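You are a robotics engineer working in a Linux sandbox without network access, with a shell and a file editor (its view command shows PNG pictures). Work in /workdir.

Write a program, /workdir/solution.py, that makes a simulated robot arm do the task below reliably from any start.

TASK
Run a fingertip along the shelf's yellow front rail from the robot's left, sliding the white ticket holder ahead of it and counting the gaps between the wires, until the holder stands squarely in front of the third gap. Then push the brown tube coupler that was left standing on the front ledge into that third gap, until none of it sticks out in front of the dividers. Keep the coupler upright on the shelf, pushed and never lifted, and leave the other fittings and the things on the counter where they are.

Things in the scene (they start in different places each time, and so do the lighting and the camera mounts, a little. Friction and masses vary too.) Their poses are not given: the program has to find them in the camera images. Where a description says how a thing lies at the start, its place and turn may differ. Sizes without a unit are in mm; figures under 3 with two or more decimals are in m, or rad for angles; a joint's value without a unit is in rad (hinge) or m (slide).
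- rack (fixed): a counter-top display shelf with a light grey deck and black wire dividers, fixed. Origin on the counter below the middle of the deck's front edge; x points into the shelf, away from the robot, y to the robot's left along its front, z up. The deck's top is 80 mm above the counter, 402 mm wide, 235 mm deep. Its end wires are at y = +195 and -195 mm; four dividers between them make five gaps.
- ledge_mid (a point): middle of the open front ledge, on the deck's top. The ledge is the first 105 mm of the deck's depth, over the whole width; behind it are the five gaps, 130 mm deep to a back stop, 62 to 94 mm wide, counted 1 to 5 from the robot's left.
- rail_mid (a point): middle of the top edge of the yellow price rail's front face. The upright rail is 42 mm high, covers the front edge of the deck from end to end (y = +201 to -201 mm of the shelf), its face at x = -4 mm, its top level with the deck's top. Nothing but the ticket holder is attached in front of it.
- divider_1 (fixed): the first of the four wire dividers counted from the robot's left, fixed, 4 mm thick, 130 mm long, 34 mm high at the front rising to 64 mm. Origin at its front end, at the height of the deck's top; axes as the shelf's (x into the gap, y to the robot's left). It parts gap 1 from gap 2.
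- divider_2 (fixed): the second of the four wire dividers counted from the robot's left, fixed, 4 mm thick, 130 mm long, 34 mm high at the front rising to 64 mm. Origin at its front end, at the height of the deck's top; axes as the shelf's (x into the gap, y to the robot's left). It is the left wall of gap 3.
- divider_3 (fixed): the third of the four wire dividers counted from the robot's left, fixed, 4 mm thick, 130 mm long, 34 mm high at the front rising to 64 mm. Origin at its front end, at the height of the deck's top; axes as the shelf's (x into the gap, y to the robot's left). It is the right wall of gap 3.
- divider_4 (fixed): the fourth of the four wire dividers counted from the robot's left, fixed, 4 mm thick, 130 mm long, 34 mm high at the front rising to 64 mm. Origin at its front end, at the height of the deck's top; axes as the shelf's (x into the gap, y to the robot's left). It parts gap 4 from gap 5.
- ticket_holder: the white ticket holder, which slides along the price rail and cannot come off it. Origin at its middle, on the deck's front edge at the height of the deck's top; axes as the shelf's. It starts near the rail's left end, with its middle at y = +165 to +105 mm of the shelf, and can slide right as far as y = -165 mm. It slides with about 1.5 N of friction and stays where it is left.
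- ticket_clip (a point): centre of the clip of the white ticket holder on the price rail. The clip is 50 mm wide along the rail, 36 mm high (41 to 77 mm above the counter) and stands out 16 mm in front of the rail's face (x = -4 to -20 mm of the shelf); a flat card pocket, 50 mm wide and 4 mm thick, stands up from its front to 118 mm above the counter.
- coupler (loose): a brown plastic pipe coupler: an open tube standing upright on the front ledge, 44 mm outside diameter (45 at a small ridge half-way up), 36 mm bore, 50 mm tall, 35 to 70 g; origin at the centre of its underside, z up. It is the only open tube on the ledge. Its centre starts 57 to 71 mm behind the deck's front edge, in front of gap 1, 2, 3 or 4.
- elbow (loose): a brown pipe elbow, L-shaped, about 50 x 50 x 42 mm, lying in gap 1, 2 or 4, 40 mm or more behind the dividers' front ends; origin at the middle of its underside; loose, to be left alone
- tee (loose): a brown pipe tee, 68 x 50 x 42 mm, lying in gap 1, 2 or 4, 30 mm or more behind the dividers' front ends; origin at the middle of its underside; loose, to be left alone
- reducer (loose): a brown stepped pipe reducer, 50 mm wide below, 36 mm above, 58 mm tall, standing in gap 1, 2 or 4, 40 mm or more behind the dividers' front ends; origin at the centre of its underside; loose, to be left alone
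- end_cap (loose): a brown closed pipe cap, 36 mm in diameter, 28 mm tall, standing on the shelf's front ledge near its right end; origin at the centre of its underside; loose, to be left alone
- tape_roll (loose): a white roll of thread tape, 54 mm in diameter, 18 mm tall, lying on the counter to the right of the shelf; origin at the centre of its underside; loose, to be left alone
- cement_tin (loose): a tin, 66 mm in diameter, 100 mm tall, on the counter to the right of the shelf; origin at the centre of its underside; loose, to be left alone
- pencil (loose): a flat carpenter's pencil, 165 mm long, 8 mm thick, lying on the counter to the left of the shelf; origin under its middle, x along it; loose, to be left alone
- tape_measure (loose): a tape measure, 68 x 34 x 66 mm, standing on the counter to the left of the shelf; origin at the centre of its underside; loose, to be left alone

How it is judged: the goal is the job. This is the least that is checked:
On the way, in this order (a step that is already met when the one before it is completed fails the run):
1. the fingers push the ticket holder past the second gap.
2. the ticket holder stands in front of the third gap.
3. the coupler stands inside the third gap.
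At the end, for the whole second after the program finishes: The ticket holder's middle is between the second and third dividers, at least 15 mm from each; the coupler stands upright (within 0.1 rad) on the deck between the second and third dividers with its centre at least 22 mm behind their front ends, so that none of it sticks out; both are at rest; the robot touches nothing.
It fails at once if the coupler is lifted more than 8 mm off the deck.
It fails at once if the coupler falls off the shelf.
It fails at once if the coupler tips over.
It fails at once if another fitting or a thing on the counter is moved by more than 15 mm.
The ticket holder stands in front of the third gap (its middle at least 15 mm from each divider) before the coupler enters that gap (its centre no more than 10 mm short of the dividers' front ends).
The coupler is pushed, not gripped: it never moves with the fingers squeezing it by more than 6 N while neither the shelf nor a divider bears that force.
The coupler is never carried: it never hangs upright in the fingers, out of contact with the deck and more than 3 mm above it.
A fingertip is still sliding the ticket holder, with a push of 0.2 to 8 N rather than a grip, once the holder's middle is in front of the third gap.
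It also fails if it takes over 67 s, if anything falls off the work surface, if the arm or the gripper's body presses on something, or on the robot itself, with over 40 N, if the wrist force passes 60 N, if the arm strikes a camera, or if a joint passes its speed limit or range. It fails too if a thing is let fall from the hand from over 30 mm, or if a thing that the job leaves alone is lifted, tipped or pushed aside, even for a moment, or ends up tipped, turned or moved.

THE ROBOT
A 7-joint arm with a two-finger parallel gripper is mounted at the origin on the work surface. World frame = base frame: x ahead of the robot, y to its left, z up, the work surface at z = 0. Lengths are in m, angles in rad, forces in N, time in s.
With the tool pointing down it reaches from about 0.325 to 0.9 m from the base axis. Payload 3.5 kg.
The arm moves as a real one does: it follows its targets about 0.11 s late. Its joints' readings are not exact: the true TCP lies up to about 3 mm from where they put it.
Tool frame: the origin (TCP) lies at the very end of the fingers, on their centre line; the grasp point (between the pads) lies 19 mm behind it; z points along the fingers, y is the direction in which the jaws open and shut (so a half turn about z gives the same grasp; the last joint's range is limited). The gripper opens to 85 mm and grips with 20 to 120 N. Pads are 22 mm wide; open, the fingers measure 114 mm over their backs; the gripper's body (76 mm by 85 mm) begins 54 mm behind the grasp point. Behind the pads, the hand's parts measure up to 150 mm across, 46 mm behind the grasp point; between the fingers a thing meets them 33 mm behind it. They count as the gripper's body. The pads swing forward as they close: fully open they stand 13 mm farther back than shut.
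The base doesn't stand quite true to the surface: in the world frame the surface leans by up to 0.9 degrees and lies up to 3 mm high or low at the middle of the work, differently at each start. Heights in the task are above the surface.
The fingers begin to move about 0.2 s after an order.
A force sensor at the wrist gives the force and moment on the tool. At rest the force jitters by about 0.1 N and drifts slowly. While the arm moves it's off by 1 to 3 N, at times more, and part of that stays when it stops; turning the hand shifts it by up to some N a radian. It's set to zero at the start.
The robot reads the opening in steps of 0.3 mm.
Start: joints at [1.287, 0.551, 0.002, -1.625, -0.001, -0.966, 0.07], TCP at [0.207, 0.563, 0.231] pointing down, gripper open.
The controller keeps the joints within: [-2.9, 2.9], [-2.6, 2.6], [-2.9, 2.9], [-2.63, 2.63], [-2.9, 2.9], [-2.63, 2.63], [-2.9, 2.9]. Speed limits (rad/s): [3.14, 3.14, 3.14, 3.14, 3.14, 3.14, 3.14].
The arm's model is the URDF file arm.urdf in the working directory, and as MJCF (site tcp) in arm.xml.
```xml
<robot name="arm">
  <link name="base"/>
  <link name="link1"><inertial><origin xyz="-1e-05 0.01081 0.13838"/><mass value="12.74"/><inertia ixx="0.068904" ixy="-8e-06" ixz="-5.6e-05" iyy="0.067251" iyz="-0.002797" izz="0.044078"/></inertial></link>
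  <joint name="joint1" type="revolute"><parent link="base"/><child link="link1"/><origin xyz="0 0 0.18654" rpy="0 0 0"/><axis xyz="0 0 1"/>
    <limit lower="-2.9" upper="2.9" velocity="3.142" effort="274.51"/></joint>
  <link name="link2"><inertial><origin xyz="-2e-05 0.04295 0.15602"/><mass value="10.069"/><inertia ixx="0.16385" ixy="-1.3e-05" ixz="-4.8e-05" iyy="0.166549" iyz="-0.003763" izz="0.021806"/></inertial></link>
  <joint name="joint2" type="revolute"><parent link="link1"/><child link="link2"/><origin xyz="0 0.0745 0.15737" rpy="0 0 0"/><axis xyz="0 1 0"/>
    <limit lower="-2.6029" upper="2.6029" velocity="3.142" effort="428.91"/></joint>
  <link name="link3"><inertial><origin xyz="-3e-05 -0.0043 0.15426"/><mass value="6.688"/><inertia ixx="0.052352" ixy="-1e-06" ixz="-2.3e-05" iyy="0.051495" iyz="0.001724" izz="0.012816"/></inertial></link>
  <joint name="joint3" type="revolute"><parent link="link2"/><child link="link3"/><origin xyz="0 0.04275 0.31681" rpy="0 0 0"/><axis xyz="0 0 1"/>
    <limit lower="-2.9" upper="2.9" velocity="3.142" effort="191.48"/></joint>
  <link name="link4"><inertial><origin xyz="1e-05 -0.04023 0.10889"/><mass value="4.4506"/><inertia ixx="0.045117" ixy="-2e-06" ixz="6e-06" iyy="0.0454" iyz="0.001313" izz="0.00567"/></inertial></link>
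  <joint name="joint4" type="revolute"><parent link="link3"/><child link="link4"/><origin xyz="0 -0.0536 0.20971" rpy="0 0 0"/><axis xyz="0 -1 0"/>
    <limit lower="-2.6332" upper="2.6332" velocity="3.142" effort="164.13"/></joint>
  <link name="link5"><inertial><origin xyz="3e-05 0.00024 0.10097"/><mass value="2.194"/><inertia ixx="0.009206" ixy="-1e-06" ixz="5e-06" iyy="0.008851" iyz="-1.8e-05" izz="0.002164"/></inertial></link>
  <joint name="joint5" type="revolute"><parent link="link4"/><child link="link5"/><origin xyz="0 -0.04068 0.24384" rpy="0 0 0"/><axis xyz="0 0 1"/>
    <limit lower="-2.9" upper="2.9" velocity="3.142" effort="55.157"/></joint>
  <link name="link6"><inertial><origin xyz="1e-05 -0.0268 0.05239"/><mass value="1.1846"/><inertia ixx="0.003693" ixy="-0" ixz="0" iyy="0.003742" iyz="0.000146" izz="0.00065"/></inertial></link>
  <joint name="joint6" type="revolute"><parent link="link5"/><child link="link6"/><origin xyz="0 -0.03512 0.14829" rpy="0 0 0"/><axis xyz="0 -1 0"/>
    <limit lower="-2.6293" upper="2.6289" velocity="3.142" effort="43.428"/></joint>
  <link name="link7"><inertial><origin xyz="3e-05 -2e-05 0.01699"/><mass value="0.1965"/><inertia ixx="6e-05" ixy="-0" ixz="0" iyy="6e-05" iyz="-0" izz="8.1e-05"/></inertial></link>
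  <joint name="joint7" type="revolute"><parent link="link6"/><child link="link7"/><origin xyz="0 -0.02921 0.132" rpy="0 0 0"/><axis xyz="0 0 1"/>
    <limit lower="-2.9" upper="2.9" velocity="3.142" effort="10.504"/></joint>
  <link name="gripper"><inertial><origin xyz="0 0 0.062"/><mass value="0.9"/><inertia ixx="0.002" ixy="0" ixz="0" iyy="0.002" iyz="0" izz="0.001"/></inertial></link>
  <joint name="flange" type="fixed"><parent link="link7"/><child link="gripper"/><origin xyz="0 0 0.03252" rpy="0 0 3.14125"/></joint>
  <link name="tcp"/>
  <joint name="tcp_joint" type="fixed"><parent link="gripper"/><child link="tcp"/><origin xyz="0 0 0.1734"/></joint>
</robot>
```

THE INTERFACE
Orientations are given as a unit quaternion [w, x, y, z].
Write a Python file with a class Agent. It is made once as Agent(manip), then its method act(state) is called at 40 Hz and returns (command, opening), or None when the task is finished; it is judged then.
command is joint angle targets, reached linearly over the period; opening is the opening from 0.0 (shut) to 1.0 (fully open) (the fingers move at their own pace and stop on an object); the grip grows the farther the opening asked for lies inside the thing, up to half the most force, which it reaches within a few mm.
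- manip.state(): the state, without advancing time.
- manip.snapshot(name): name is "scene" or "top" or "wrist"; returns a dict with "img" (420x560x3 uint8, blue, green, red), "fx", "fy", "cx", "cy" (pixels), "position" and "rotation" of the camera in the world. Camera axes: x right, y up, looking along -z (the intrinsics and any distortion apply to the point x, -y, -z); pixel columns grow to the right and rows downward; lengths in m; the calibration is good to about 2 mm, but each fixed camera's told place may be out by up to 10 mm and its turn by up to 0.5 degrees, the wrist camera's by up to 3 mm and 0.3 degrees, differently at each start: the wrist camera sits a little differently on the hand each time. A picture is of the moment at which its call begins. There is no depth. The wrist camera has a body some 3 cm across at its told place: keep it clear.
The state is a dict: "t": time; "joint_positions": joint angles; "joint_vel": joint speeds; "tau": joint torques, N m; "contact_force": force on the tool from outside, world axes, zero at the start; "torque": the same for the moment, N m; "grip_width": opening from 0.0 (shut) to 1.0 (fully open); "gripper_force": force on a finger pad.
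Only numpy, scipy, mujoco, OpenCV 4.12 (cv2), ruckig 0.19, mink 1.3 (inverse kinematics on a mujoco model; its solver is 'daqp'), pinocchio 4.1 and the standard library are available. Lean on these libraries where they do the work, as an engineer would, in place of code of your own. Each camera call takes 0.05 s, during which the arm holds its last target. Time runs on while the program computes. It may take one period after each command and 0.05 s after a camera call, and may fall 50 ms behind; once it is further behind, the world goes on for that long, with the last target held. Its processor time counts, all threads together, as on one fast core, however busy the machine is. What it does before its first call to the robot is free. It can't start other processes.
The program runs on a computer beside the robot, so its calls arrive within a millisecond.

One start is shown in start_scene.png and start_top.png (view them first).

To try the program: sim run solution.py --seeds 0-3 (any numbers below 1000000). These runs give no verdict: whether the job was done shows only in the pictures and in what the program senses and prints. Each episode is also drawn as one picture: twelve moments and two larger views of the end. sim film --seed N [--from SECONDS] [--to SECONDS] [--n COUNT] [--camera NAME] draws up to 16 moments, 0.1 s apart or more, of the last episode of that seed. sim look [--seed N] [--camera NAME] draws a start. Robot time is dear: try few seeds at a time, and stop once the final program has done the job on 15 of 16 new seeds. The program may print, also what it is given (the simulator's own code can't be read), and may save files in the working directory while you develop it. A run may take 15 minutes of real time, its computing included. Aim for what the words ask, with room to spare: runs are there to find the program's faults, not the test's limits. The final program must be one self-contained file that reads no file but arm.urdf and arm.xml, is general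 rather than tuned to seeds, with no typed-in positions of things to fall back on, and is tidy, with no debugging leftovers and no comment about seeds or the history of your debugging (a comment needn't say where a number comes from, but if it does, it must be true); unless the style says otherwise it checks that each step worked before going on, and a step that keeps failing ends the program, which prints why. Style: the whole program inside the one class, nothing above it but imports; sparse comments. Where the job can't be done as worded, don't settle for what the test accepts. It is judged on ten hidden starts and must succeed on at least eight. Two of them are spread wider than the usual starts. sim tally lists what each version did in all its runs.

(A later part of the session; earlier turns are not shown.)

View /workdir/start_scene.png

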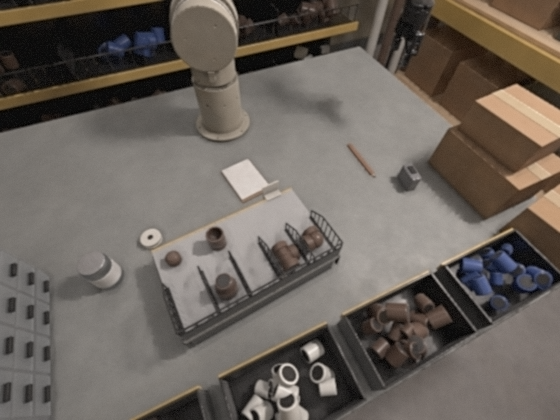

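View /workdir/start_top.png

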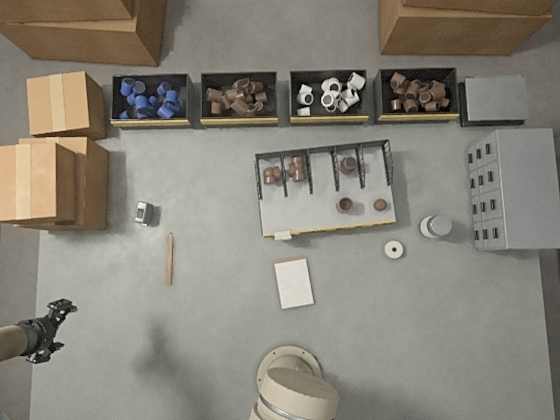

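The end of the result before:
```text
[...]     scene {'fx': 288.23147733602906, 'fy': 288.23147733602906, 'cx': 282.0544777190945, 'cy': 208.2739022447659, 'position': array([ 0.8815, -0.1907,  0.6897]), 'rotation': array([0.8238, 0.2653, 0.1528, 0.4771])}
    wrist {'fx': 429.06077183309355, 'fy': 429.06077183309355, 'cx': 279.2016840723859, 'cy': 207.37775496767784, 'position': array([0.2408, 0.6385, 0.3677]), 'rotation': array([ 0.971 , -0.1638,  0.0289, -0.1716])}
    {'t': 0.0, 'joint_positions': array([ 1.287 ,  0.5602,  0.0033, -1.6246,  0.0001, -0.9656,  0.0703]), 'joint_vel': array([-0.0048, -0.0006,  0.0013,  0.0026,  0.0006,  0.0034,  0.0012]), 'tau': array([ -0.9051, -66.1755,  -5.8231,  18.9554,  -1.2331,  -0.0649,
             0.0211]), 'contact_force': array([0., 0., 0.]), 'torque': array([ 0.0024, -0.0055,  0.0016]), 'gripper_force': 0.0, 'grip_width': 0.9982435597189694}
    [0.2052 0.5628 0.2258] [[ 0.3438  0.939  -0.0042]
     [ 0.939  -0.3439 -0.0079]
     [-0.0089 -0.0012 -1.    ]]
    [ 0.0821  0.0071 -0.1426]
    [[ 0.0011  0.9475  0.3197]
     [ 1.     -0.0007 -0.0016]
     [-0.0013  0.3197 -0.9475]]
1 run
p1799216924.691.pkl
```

```bash
cd /workdir; for s in $(seq 7 30); do sim look --seed $s --camera top >/dev/null; done; ls pics | wc -l; python3 -c "
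import cv2,numpy as np
I=[cv2.resize(cv2.imread(f'pics/look_{i}.png')[100:290,150:430],None,fx=1.15,fy=1.15,interpolation=cv2.INTER_CUBIC) for i in range(8,32)]
cv2.imwrite('m.png',np.vstack([np.hstack(I[i:i+6]) for i in range(0,24,6)]))"
```

View /workdir/m.png

```text
31
```

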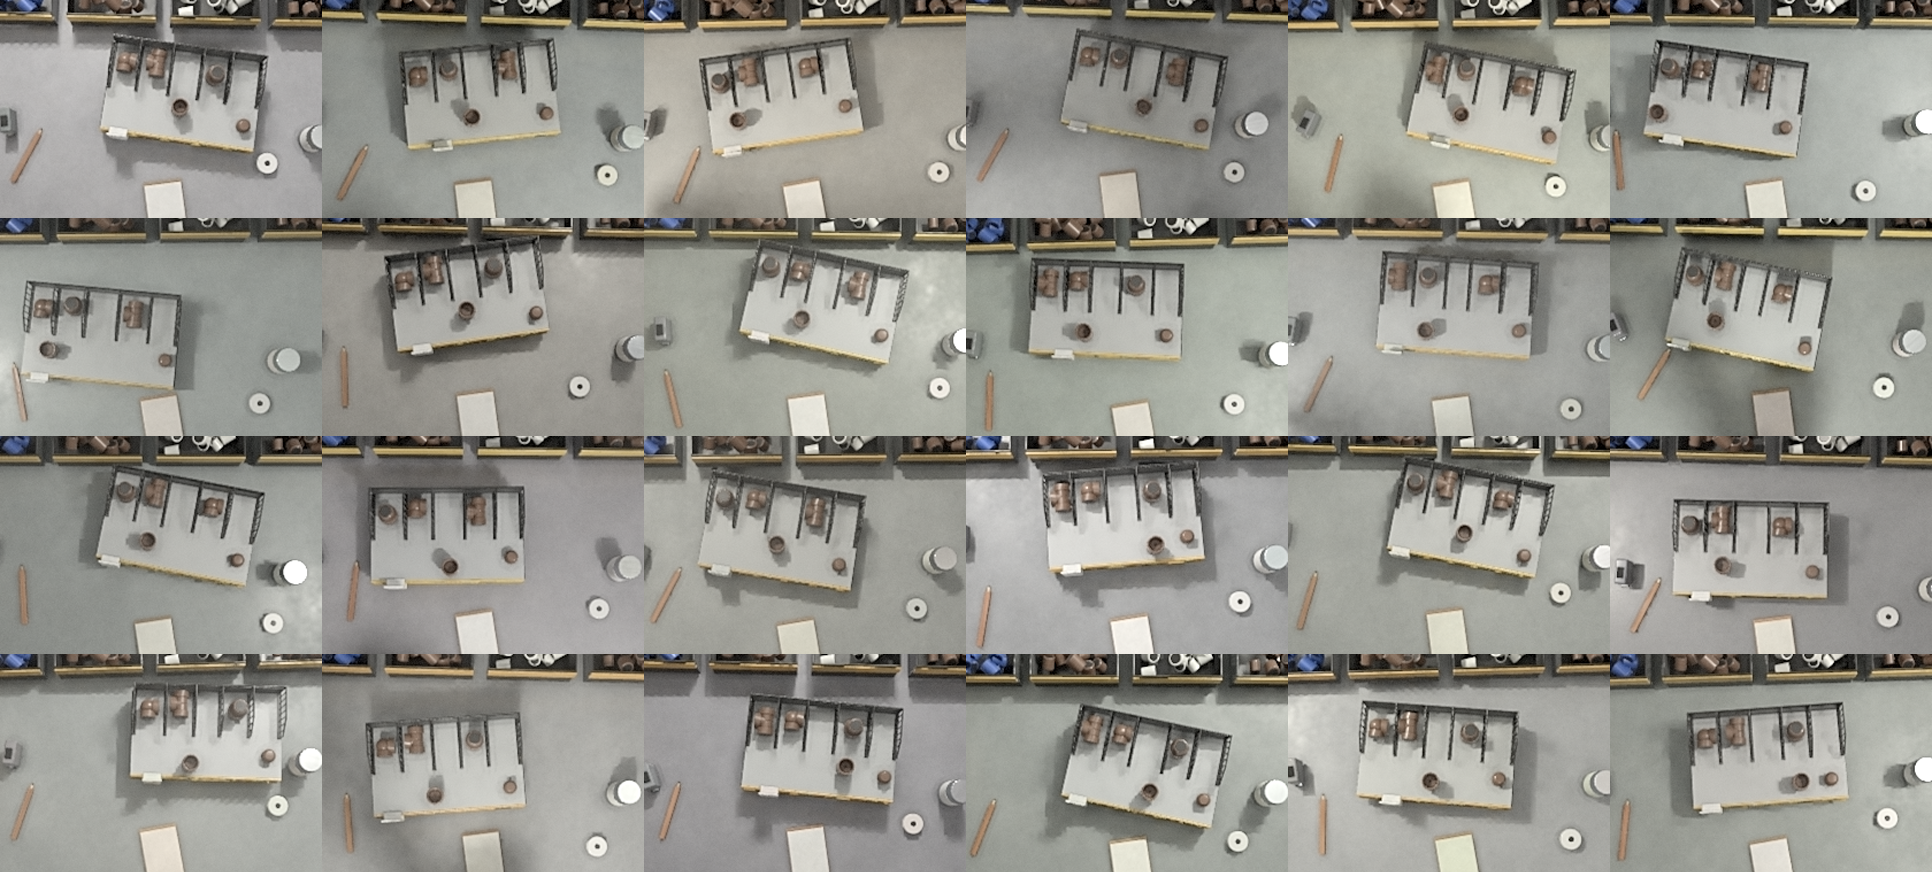

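```bash
cd /workdir; cat > coarse.py <<'E'
import cv2,numpy as np,pickle,glob,time
from scipy.spatial.transform import Rotation as Rot
def project(cam,P):
    R=Rot.from_quat(np.roll(cam['rotation'],-1)).as_matrix()
    c=(P-cam['position'])@R
    return np.stack([cam['cx']-cam['fx']*c[...,0]/c[...,2],cam['cy']+cam['fy']*c[...,1]/c[...,2]],-1)
def sample(cam,img,P):
    uv=project(cam,P).astype(np.float32)
    return cv2.remap(img,uv[...,0],uv[...,1],cv2.INTER_LINEAR,borderMode=cv2.BORDER_REPLICATE)
def coarse(cam):
    img=cam['img'].astype(np.float32)
    b,g,r=cv2.split(img)
    yellow=(g-b)-0.5*abs(r-g)
    light=np.log(img.min(2)+20)
    feat=np.dstack([yellow,light])
    step=0.003
    X,Y=np.meshgrid(np.arange(0.1,1.0,step),np.arange(-0.65,0.65,step),indexing='ij')
    G=np.dstack([X,Y,np.full_like(X,0.08)])
    res=[]
    for a in np.radians(np.arange(-36,36.1,1.0)):
        R=Rot.from_euler('z',a).as_matrix()
        P=(G-[0.5,0,0])@R.T+[0.5,0,0]
        f=sample(cam,feat,P)
        y,l=f[...,0],f[...,1]
        sh=lambda m,d:np.roll(m,-round(d/step),0)
        ridge=np.clip(y-np.maximum(sh(y,0.012),sh(y,-0.018)),0,15)/15
        rail=cv2.blur(ridge,(round(0.402/step),1))
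        deck=cv2.blur(l,(round(0.39/step),7)); back=cv2.blur(l,(round(0.42/step),7))
        s=rail*np.clip(sh(deck,0.03)-sh(back,0.245),0,0.5)*2
        i=np.unravel_index(s.argmax(),s.shape)
        res.append((s[i],P[i],a))
    return max(res,key=lambda r:r[0])
if __name__=='__main__':
    cam=pickle.load(open(sorted(glob.glob('d/p*.pkl'))[0],'rb'))['top']
    T=[]
    for i in [1,2,3,4,5,6]+list(range(8,32)):
        cam['img']=cv2.imread(f'pics/look_{i}.png');t=time.process_time()
        s,p,a=coarse(cam);print(i,round(s,2),p.round(3),round(np.degrees(a)),round(time.process_time()-t,2))
        R=Rot.from_euler('z',a).as_matrix()
        q=project(cam,np.array([[0,.2,0],[0,-.2,0],[.24,-.2,0],[.24,.2,0]])@R.T+p)
        im=cam['img'].copy();cv2.polylines(im,[q.round().astype(np.int32)],True,(0,0,255));T.append(im[100:290,150:430])
    cv2.imwrite('m.png',np.vstack([np.hstack(T[i:i+6]) for i in range(0,30,6)]))
E
python3 coarse.py
```

View /workdir/m.png

```text
1 0.93 [0.414 0.112 0.08 ] 12 4.56
2 0.86 [ 0.457 -0.008  0.08 ] -12 1.84
3 0.87 [ 0.445 -0.08   0.08 ] 0 1.57
4 0.88 [0.461 0.078 0.08 ] -13 1.6
5 0.9 [0.446 0.097 0.08 ] -6 1.71
6 0.86 [0.511 0.033 0.08 ] -5 1.71
8 0.89 [ 0.467 -0.045  0.08 ] -10 1.43
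9 0.92 [ 0.467 -0.008  0.08 ] 5 1.71
10 0.88 [0.464 0.039 0.08 ] 7 1.4
11 0.87 [ 0.481 -0.026  0.08 ] -12 1.51
12 0.88 [ 0.443 -0.088  0.08 ] -12 1.58
13 0.88 [0.459 0.129 0.08 ] -9 1.76
14 0.74 [0.411 0.166 0.08 ] -7 1.46
15 0.88 [0.515 0.018 0.08 ] 7 1.58
16 0.88 [ 0.498 -0.029  0.08 ] -13 1.6
17 0.88 [0.475 0.051 0.08 ] -4 1.85
18 0.9 [ 0.483 -0.016  0.08 ] -5 1.64
19 0.9 [0.477 0.077 0.08 ] -13 1.57
20 0.87 [ 0.48  -0.032  0.08 ] -12 1.82
21 0.89 [0.457 0.088 0.08 ] 0 1.61
22 0.81 [0.466 0.074 0.08 ] -10 1.59
23 0.9 [ 0.499 -0.005  0.08 ] 3 1.65
24 0.88 [ 0.503 -0.039  0.08 ] -12 1.62
25 0.86 [0.42  0.052 0.08 ] -2 1.63
26 0.87 [ 0.507 -0.126  0.08 ] -3 1.59
27 0.69 [0.424 0.08  0.08 ] 4 1.56
28 0.86 [ 0.467 -0.037  0.08 ] -7 1.55
29 0.88 [ 0.421 -0.03   0.08 ] -13 1.57
30 0.84 [0.449 0.037 0.08 ] -6 1.62
31 0.86 [ 0.442 -0.005  0.08 ] 3 1.56
```

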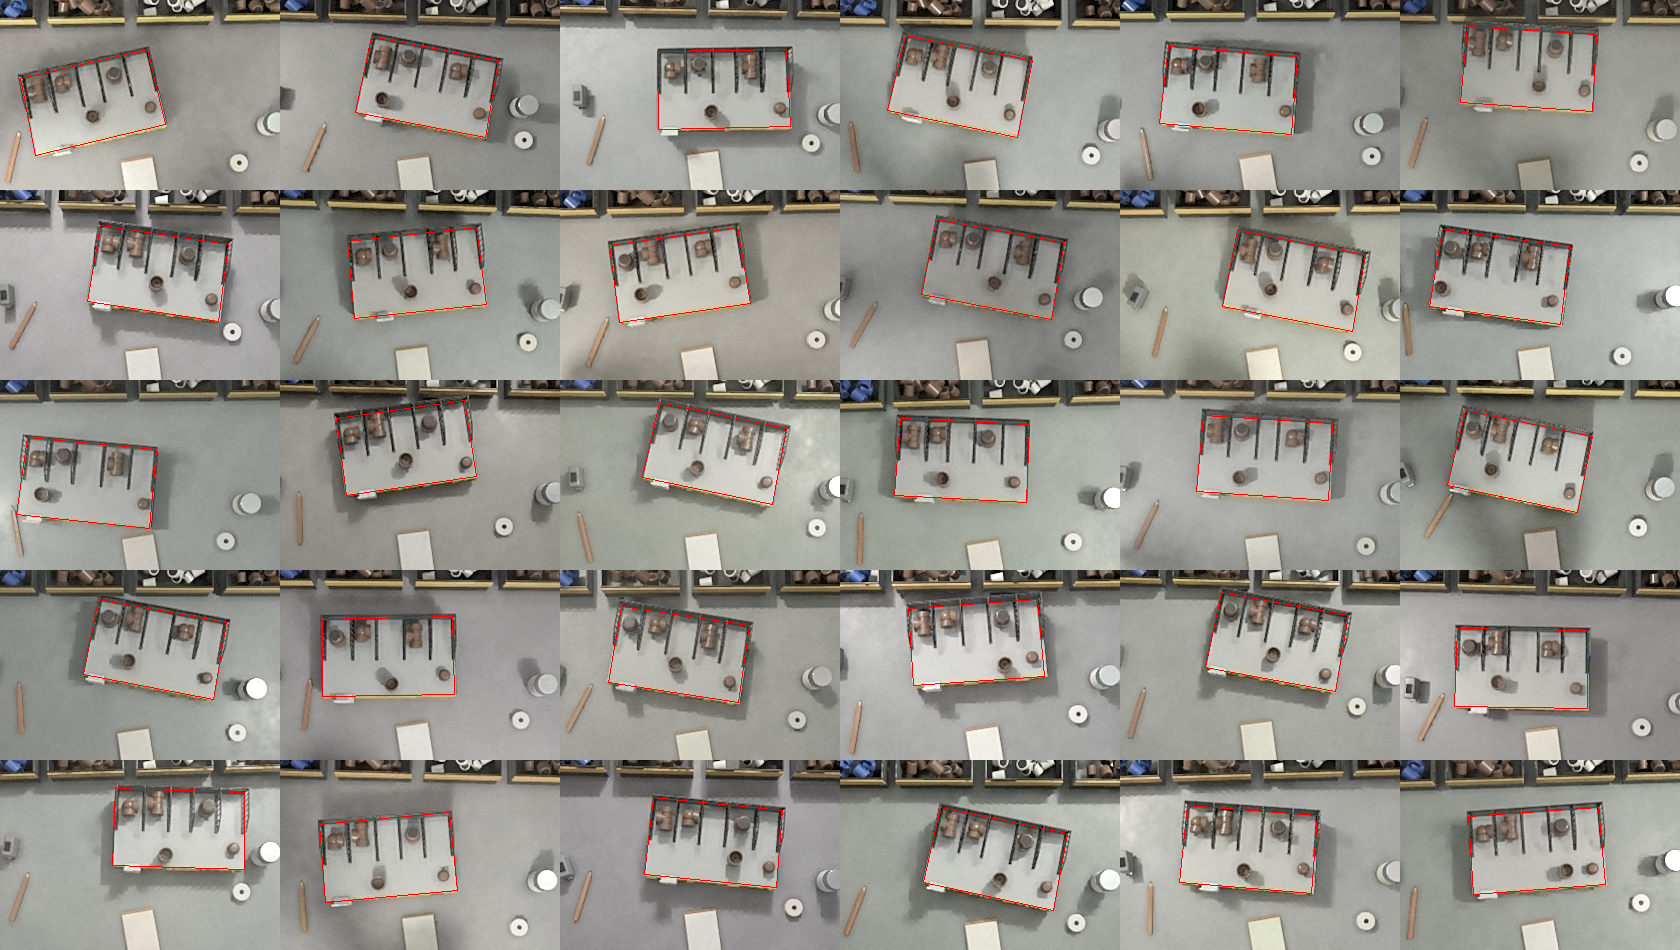

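```bash
cd /workdir; cat > probe2.py <<'E'
import time,pickle
import cv2, mink, mujoco, numpy as np, ruckig
from scipy.spatial.transform import Rotation as Rot
class Agent:
    DT=0.025
    def __init__(self,manip):
        self.manip=manip
        self.model=mujoco.MjModel.from_xml_path('arm.xml')
        self.data=mujoco.MjData(self.model)
        self.config=mink.Configuration(self.model)
        self.task=mink.FrameTask('tcp','site',1.0,0.5)
        self.posture=mink.PostureTask(self.model,cost=[0,0,0.02,0,0,0,0]); self.posture.set_target(np.zeros(7))
        self.limits=[mink.ConfigurationLimit(self.model,min_distance_from_limits=0.03)]
        self.opening=1.0
        self.job=self.run()
    def act(self,st):
        self.state=st
        q=next(self.job,None)
        return None if q is None else (q,self.opening)
    def fk(self,q):
        self.data.qpos[:]=q;mujoco.mj_kinematics(self.model,self.data)
        return self.data.site_xpos[0].copy(),self.data.site_xmat[0].reshape(3,3).copy()
    def ik(self,p,R,q,n):
        self.config.update(q)
        self.task.set_target(mink.SE3.from_rotation_and_translation(mink.SO3.from_matrix(R),p))
        for _ in range(n):
            v=mink.solve_ik(self.config,[self.task,self.posture],1.0,'daqp',damping=1e-4 if n<5 else 1e-2,limits=self.limits)
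            self.config.integrate_inplace(v,1.0)
        return self.config.q
    def profile(self,v,a):
        i=ruckig.InputParameter(1);i.current_position=[0];i.target_position=[1];i.max_velocity=[v];i.max_acceleration=[a];i.max_jerk=[a*8]
        t=ruckig.Trajectory(1);ruckig.Ruckig(1).calculate(i,t)
        return [t.at_time(min(x,t.duration))[0][0] for x in np.arange(self.DT,t.duration+self.DT,self.DT)]
    def swing(self,p,R):
        q0=self.q;q1=self.ik(p,R,q0,60);d=max(abs(q1-q0).max(),1e-3)
        for s in self.profile(1.2/d,2.5/d):
            self.q=q0+s*(q1-q0);yield self.q
    def wait(self,t):
        for _ in range(round(t/self.DT)):yield self.q
    def run(self):
        import sys;sys.path.insert(0,'/workdir')
        self.q=np.array(self.state['joint_positions'])
        top=self.manip.snapshot('top')
        s,o,a=self.coarse(top);S=Rot.from_euler('z',a).as_matrix()
        log=dict(top=top,o=o,a=a,v=[])
        def tool(h,t): return S@Rot.from_euler('ZY',[h,np.pi-t]).as_matrix()@np.diag([-1,-1,1])
        for p,h,t,op in [([0.0,0,0.24],0,.32,1),([-0.03,0,0.12],0,.32,1),([0.02,0.06,0.09],0,.26,0.3),([-0.017,0.2,0.08],-np.pi/2,.26,0),([0.06,0.1,0.09],-np.pi/2,.26,0.3),([0.06,-0.1,0.09],np.pi/2,.26,0.3)]:
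            self.opening=op
            yield from self.swing(o+S@p,tool(h,t))
            for k in range(4):
                yield from self.wait(0.2)
                print(k,((self.fk(self.state['joint_positions'])[0]-self.fk(self.q)[0])*1000).round(2),end=' ')
            c=self.manip.snapshot('wrist');c['st']=self.state;c['fk']=self.fk(self.state['joint_positions']);log['v'].append(c)
            P,R=c['fk'];print('\n',self.state['t'],self.q.round(2),(R.T@(c['position']-P)*1000).round(2),self.state['grip_width'],self.state['contact_force'].round(1))
        pickle.dump(log,open(f'd/s{time.time():.3f}.pkl','wb'))
    def project(self,cam,P):
        R=Rot.from_quat(np.roll(cam['rotation'],-1)).as_matrix()
        c=(P-cam['position'])@R
        return np.stack([cam['cx']-cam['fx']*c[...,0]/c[...,2],cam['cy']+cam['fy']*c[...,1]/c[...,2]],-1)
    def coarse(self,cam):
        b,g,r=cv2.split(cam['img'].astype(np.float32))
        feat=np.dstack([(g-b)-0.5*abs(r-g),np.log(np.minimum(b,r)+20)])
        step=0.003
        X,Y=np.meshgrid(np.arange(0.15,0.95,step),np.arange(-0.6,0.6,step),indexing='ij')
        G=np.dstack([X,Y,np.full_like(X,0.08)])
        uv=self.project(cam,G).astype(np.float32)
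        flat=cv2.remap(feat,uv,None,cv2.INTER_LINEAR,borderMode=cv2.BORDER_REPLICATE)
        res=[];h,w=X.shape
        for a in np.arange(-36,36.1,1.0):
            M=cv2.getRotationMatrix2D((w/2,h/2),a,1)
            y,l=cv2.split(cv2.warpAffine(flat,M,(w,h),flags=cv2.INTER_LINEAR|cv2.WARP_INVERSE_MAP,borderMode=cv2.BORDER_REPLICATE))
            sh=lambda m,d:np.roll(m,-round(d/step),0)
            ridge=np.clip(y-np.maximum(sh(y,0.012),sh(y,-0.018)),0,15)/15
            rail=cv2.blur(ridge,(round(0.402/step),1))
            deck=cv2.blur(l,(round(0.39/step),7))
            s=rail*np.clip(sh(deck,0.03)-sh(deck,0.245),0,0.5)*2
            i,j=np.unravel_index(s.argmax(),s.shape)
            jj,ii=M@[j,i,1]
            res.append((s[i,j],G[0,0]+[ii*step,jj*step,0],np.radians(a)))
        return max(res,key=lambda r:r[0])
E
python3 -c "
from probe2 import *;import glob
cam=pickle.load(open(sorted(glob.glob('d/p*.pkl'))[0],'rb'))['top'];A=Agent(None);t=time.process_time();print(A.coarse(cam),time.process_time()-t)
print((Rot.from_euler('ZY',[0,np.pi-.3]).as_matrix()@np.diag([-1,-1,1])).round(2))"
```

```text
(np.float32(0.92860216), array([0.41136285, 0.11048123, 0.08      ]), np.float64(0.19198621771937624)) 0.361304761
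[[ 0.96  0.    0.3 ]
 [ 0.   -1.    0.  ]
 [ 0.3   0.   -0.96]]
```

```bash
cd /workdir; sim run probe2.py --seeds 1,9 ; python3 -c "
import cv2,numpy as np,pickle,glob
for k,f in enumerate(sorted(glob.glob('d/s*.pkl'))):
    I=[c['img'] for c in pickle.load(open(f,'rb'))['v']]
    cv2.imwrite(f'm{k}.png',np.vstack([np.hstack(I[:3]),np.hstack(I[3:6])]))"
```

View /workdir/m0.png

View /workdir/m1.png

```text
seed 1: ran (15.12 s, 0.12 s of it while the program computed)
  peaks (forces smoothed over 0.04 s; joint_speed as a share of its limit): {'wrist_N': 2.93, 'joint_speed': 0.38}
  printed:
    0 [0.5  0.09 0.43] 1 [ 0.16 -0.09 -0.2 ] 2 [ 0.05 -0.15 -0.31] 3 [-0.    0.   -0.19] 
     2.1667 [ 0.6   0.04 -0.19 -2.17 -0.11 -0.62  0.3 ] [  82.08    7.32 -142.69] 0.9982435597189694 [-0.5  0.2 -0.2]
    0 [0.71 0.72 0.35] 1 [0.3  0.38 0.23] 2 [0.15 0.23 0.16] 3 [0.08 0.19 0.12] 
     4.0167 [ 0.58  0.22 -0.16 -2.44 -0.2  -0.17  0.42] [  82.08    7.32 -142.69] 0.9982435597189694 [-0.6  0.2 -0.2]
    0 [-0.37 -0.68  0.09] 1 [ 0.04 -0.36  0.54] 2 [ 0.09 -0.06  0.47] 3 [ 0.02 -0.03  0.13] 
     5.5167 [ 0.62  0.37 -0.09 -2.31 -0.24 -0.22  0.57] [  82.08    7.32 -142.69] 0.29947306791569084 [-0.6 -0.1  0.2]
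    0 [-0.41 -0.09 -0.91] 1 [-0.13  0.06 -0.2 ] 2 [-0.05  0.03 -0.06] 3 [-0.02  0.02 -0.02] 
     8.4167 [ 1.13  0.64 -0.29 -1.88 -0.04 -0.81  2.29] [  82.08    7.33 -142.69] 0.0 [-0.7  0.6  0.1]
    0 [-0.01 -0.03  0.22] 1 [-0.07  0.12  0.19] 2 [-0.12  0.3   0.12] 3 [-0.11  0.3   0.12] 
     10.1667 [ 0.78  0.58 -0.13 -1.89 -0.22 -0.8   2.21] [  82.08    7.32 -142.69] 0.29947306791569084 [-0.9  0.7  0. ]
    0 [-0.56 -0.25 -2.62] 1 [ 0.   -0.54 -0.44] 2 [ 0.02 -0.44 -0.19] 3 [ 0.02 -0.4  -0.09] 
     13.7667 [ 2.46 -1.49 -0.97 -1.93 -1.15 -1.85 -0.36] [  82.08    7.32 -142.69] 0.29947306791569084 [ 0.2  0.4 -0.2]
seed 9: ran (16.81 s, 0.06 s of it while the program computed)
  peaks (forces smoothed over 0.04 s; joint_speed as a share of its limit): {'wrist_N': 2.46, 'joint_speed': 0.38}
  printed:
    0 [-0.33 -0.18  0.22] 1 [-0.27 -0.02 -0.25] 2 [-0.23  0.03 -0.22] 3 [-0.21  0.03 -0.22] 
     2.3333 [ 0.31  0.14 -0.16 -2.04  0.03 -0.64  0.01] [  82.08    7.32 -142.69] 0.9982435597189694 [-0.6 -0.2 -0.3]
    0 [0.89 0.38 0.27] 1 [0.39 0.2  0.28] 2 [0.17 0.06 0.17] 3 [0.09 0.02 0.13] 
     4.1083 [ 0.23  0.28 -0.08 -2.29  0.05 -0.25 -0.02] [  82.07    7.32 -142.69] 0.9982435597189694 [-0.3 -0.2 -0.3]
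    0 [-0.39  0.1  -0.16] 1 [ 0.01 -0.09  0.28] 2 [ 0.1  -0.09  0.36] 3 [0.1  0.01 0.31] 
     5.7083 [ 0.36  0.42 -0.08 -2.17 -0.04 -0.3   0.2 ] [  82.08    7.33 -142.69] 0.29947306791569084 [-0.4 -0.6 -0.2]
    0 [-0.24 -0.05 -0.8 ] 1 [-0.06  0.06 -0.17] 2 [-0.03  0.04 -0.05] 3 [-0.02  0.03 -0.02] 
     8.7583 [ 0.95  0.69 -0.36 -1.82  0.   -0.8   2.09] [  82.08    7.33 -142.69] 0.0 [-1.   0.1 -0.4]
    0 [-0.23 -0.1  -0.04] 1 [-0.13  0.21  0.04] 2 [-0.14  0.31  0.03] 3 [-0.13  0.35  0.03] 
     10.5083 [ 0.58  0.64 -0.16 -1.79 -0.21 -0.81  2.05] [  82.08    7.32 -142.69] 0.29947306791569084 [-0.9  0.  -0.2]
    0 [-0.13 -0.21  0.04] 1 [-0.06 -0.12  0.  ] 2 [-0.03 -0.08  0.  ] 3 [-0.01 -0.05 -0.  ] 
     15.4583 [-0.12  0.64 -0.1  -1.66  0.38 -0.96 -2.14] [  82.08    7.32 -142.69] 0.29947306791569084 [-0.2  0.1 -0.4]
seed 1 drawn, picture: /workdir/pics/film_3_1.png
seed 9 drawn, picture: /workdir/pics/film_3_9.png
2 run
```

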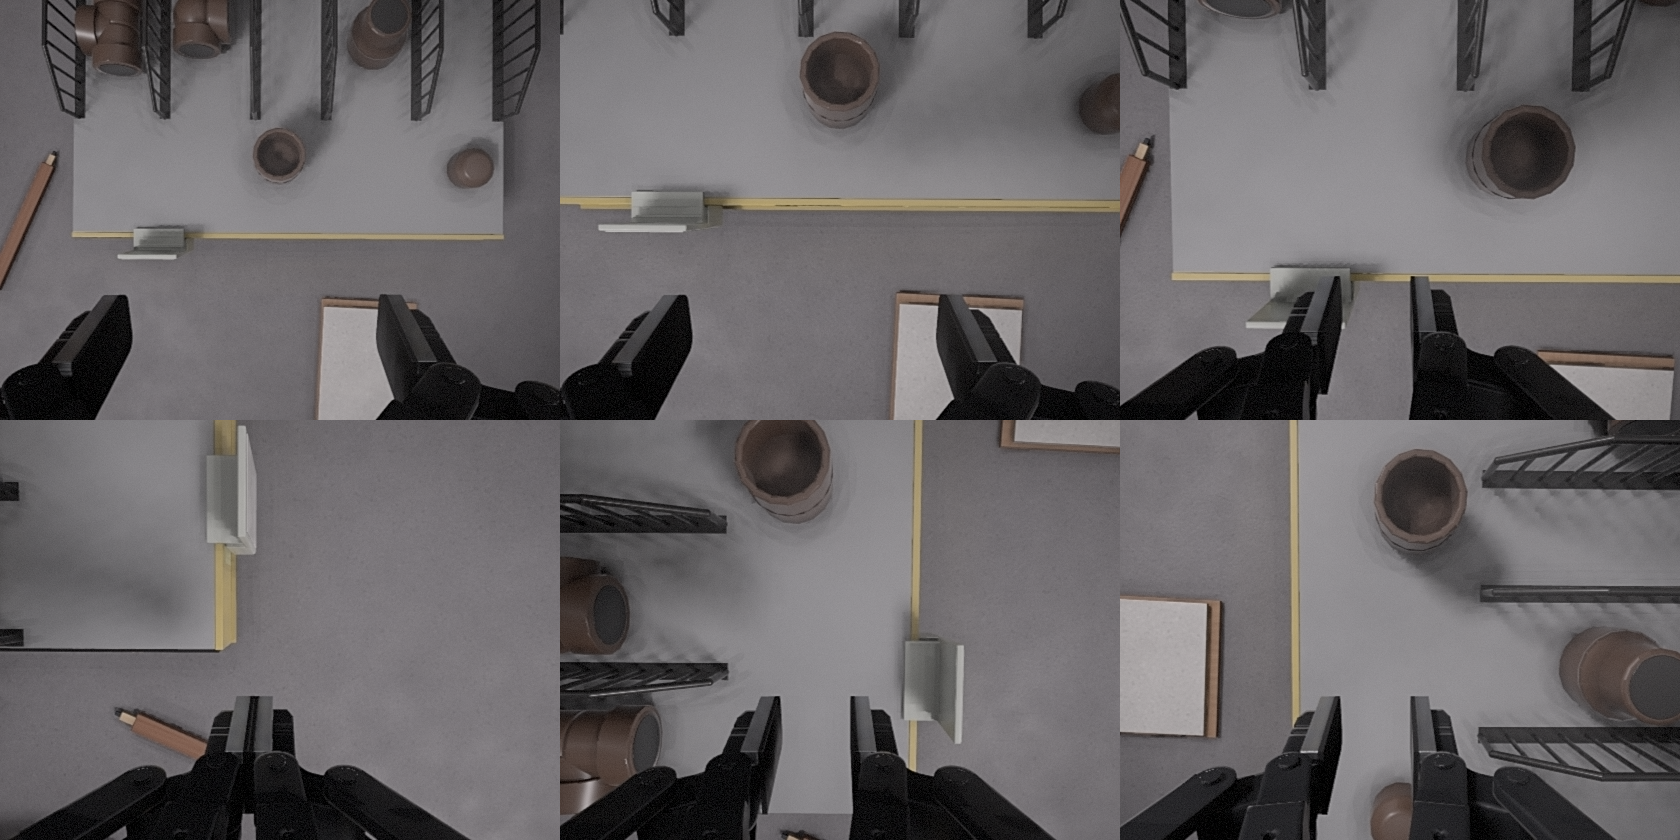

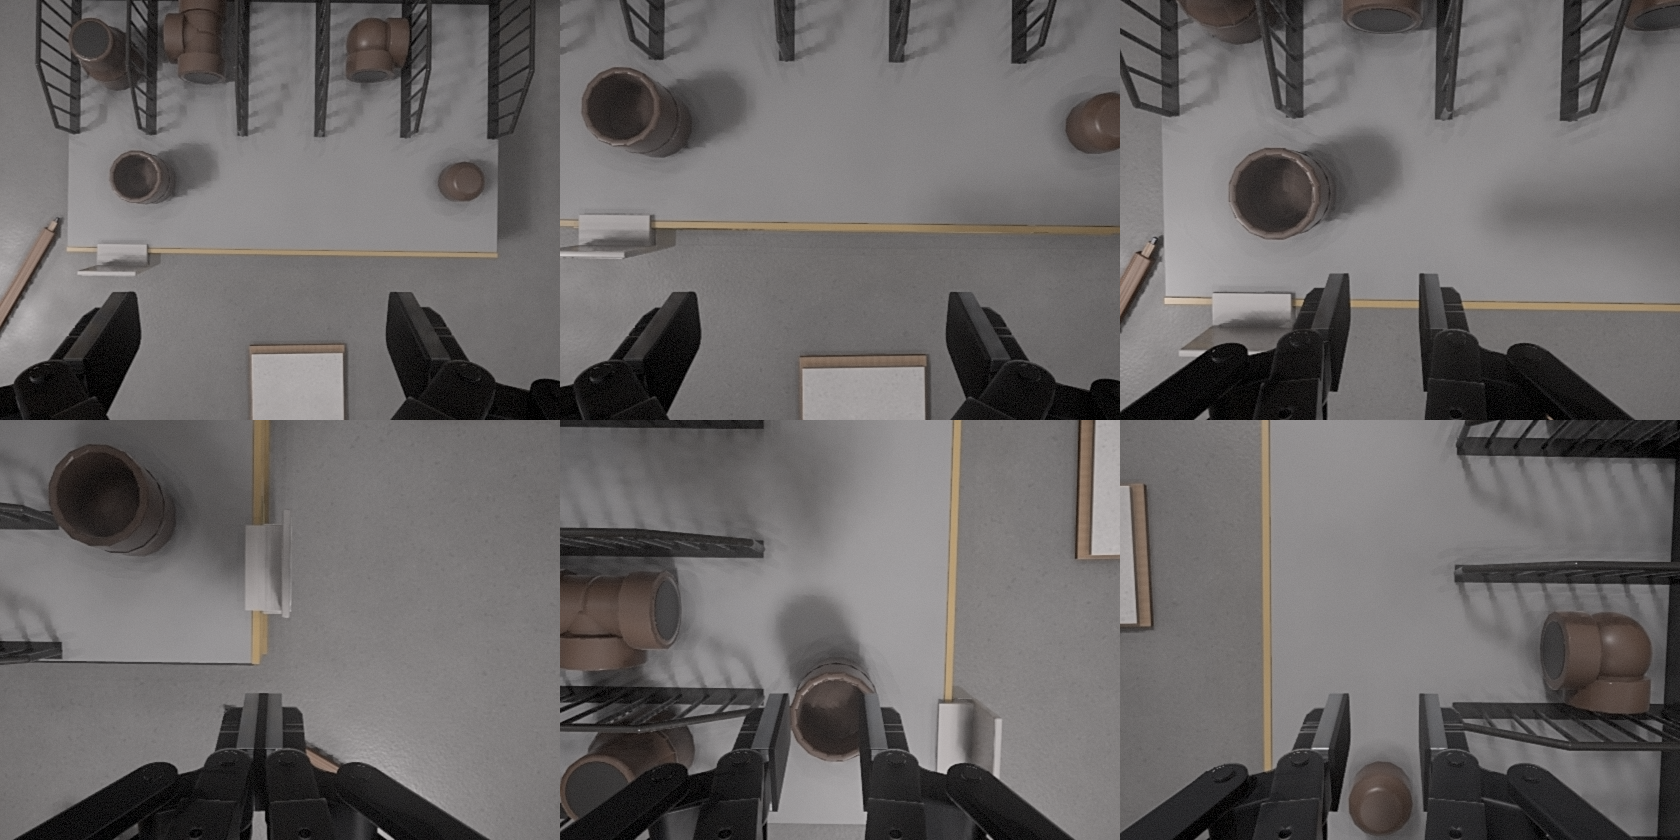

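```bash
cd /workdir; cat > t1.py <<'E'
from probe2 import *;import glob
A=Agent(None);rows=[]
for f in sorted(glob.glob('d/s*.pkl')):
    L=pickle.load(open(f,'rb'));T=[]
    for k,w,z in((0,.0425,-.013),(2,.01275,-.001),(3,0,0)):
        c=L['v'][k];P,R=c['fk'];print(c['fx'],c['cx'],c['cy'])
        im=cv2.resize(cv2.convertScaleAbs(c['img'],alpha=1.8),None,fx=4,fy=4,interpolation=cv2.INTER_CUBIC)
        for s in(-1,1):
            q=A.project(c,np.array([[-.011,s*w,z],[.011,s*w,z],[.011,s*(w+.0065),z]])@R.T+P)
            cv2.polylines(im,[((q+.5)*4-.5).round().astype(np.int32)],False,(0,0,255))
        if k==0:T+=[im[1050:1500,300:650],im[1050:1500,1450:1800]]
        else:T.append(im[1050:1500,750:1350])
    rows.append(np.hstack(T))
cv2.imwrite('m.png',np.vstack(rows))
rows=[]
for f in sorted(glob.glob('d/s*.pkl')):
    L=pickle.load(open(f,'rb'));rows.append(cv2.resize(cv2.convertScaleAbs(L['v'][0]['img'][60:280,30:550],alpha=1.5),None,fx=3.4,fy=3.4,interpolation=cv2.INTER_CUBIC))
cv2.imwrite('m0.png',np.vstack(rows))
E
python3 t1.py
```

View /workdir/m.png

View /workdir/m0.png

```text
429.06077183309355 279.2016840723859 207.37775496767784
429.06077183309355 279.2016840723859 207.37775496767784
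429.06077183309355 279.2016840723859 207.37775496767784
429.06077183309355 279.2016840723859 207.37775496767784
429.06077183309355 279.2016840723859 207.37775496767784
429.06077183309355 279.2016840723859 207.37775496767784
```

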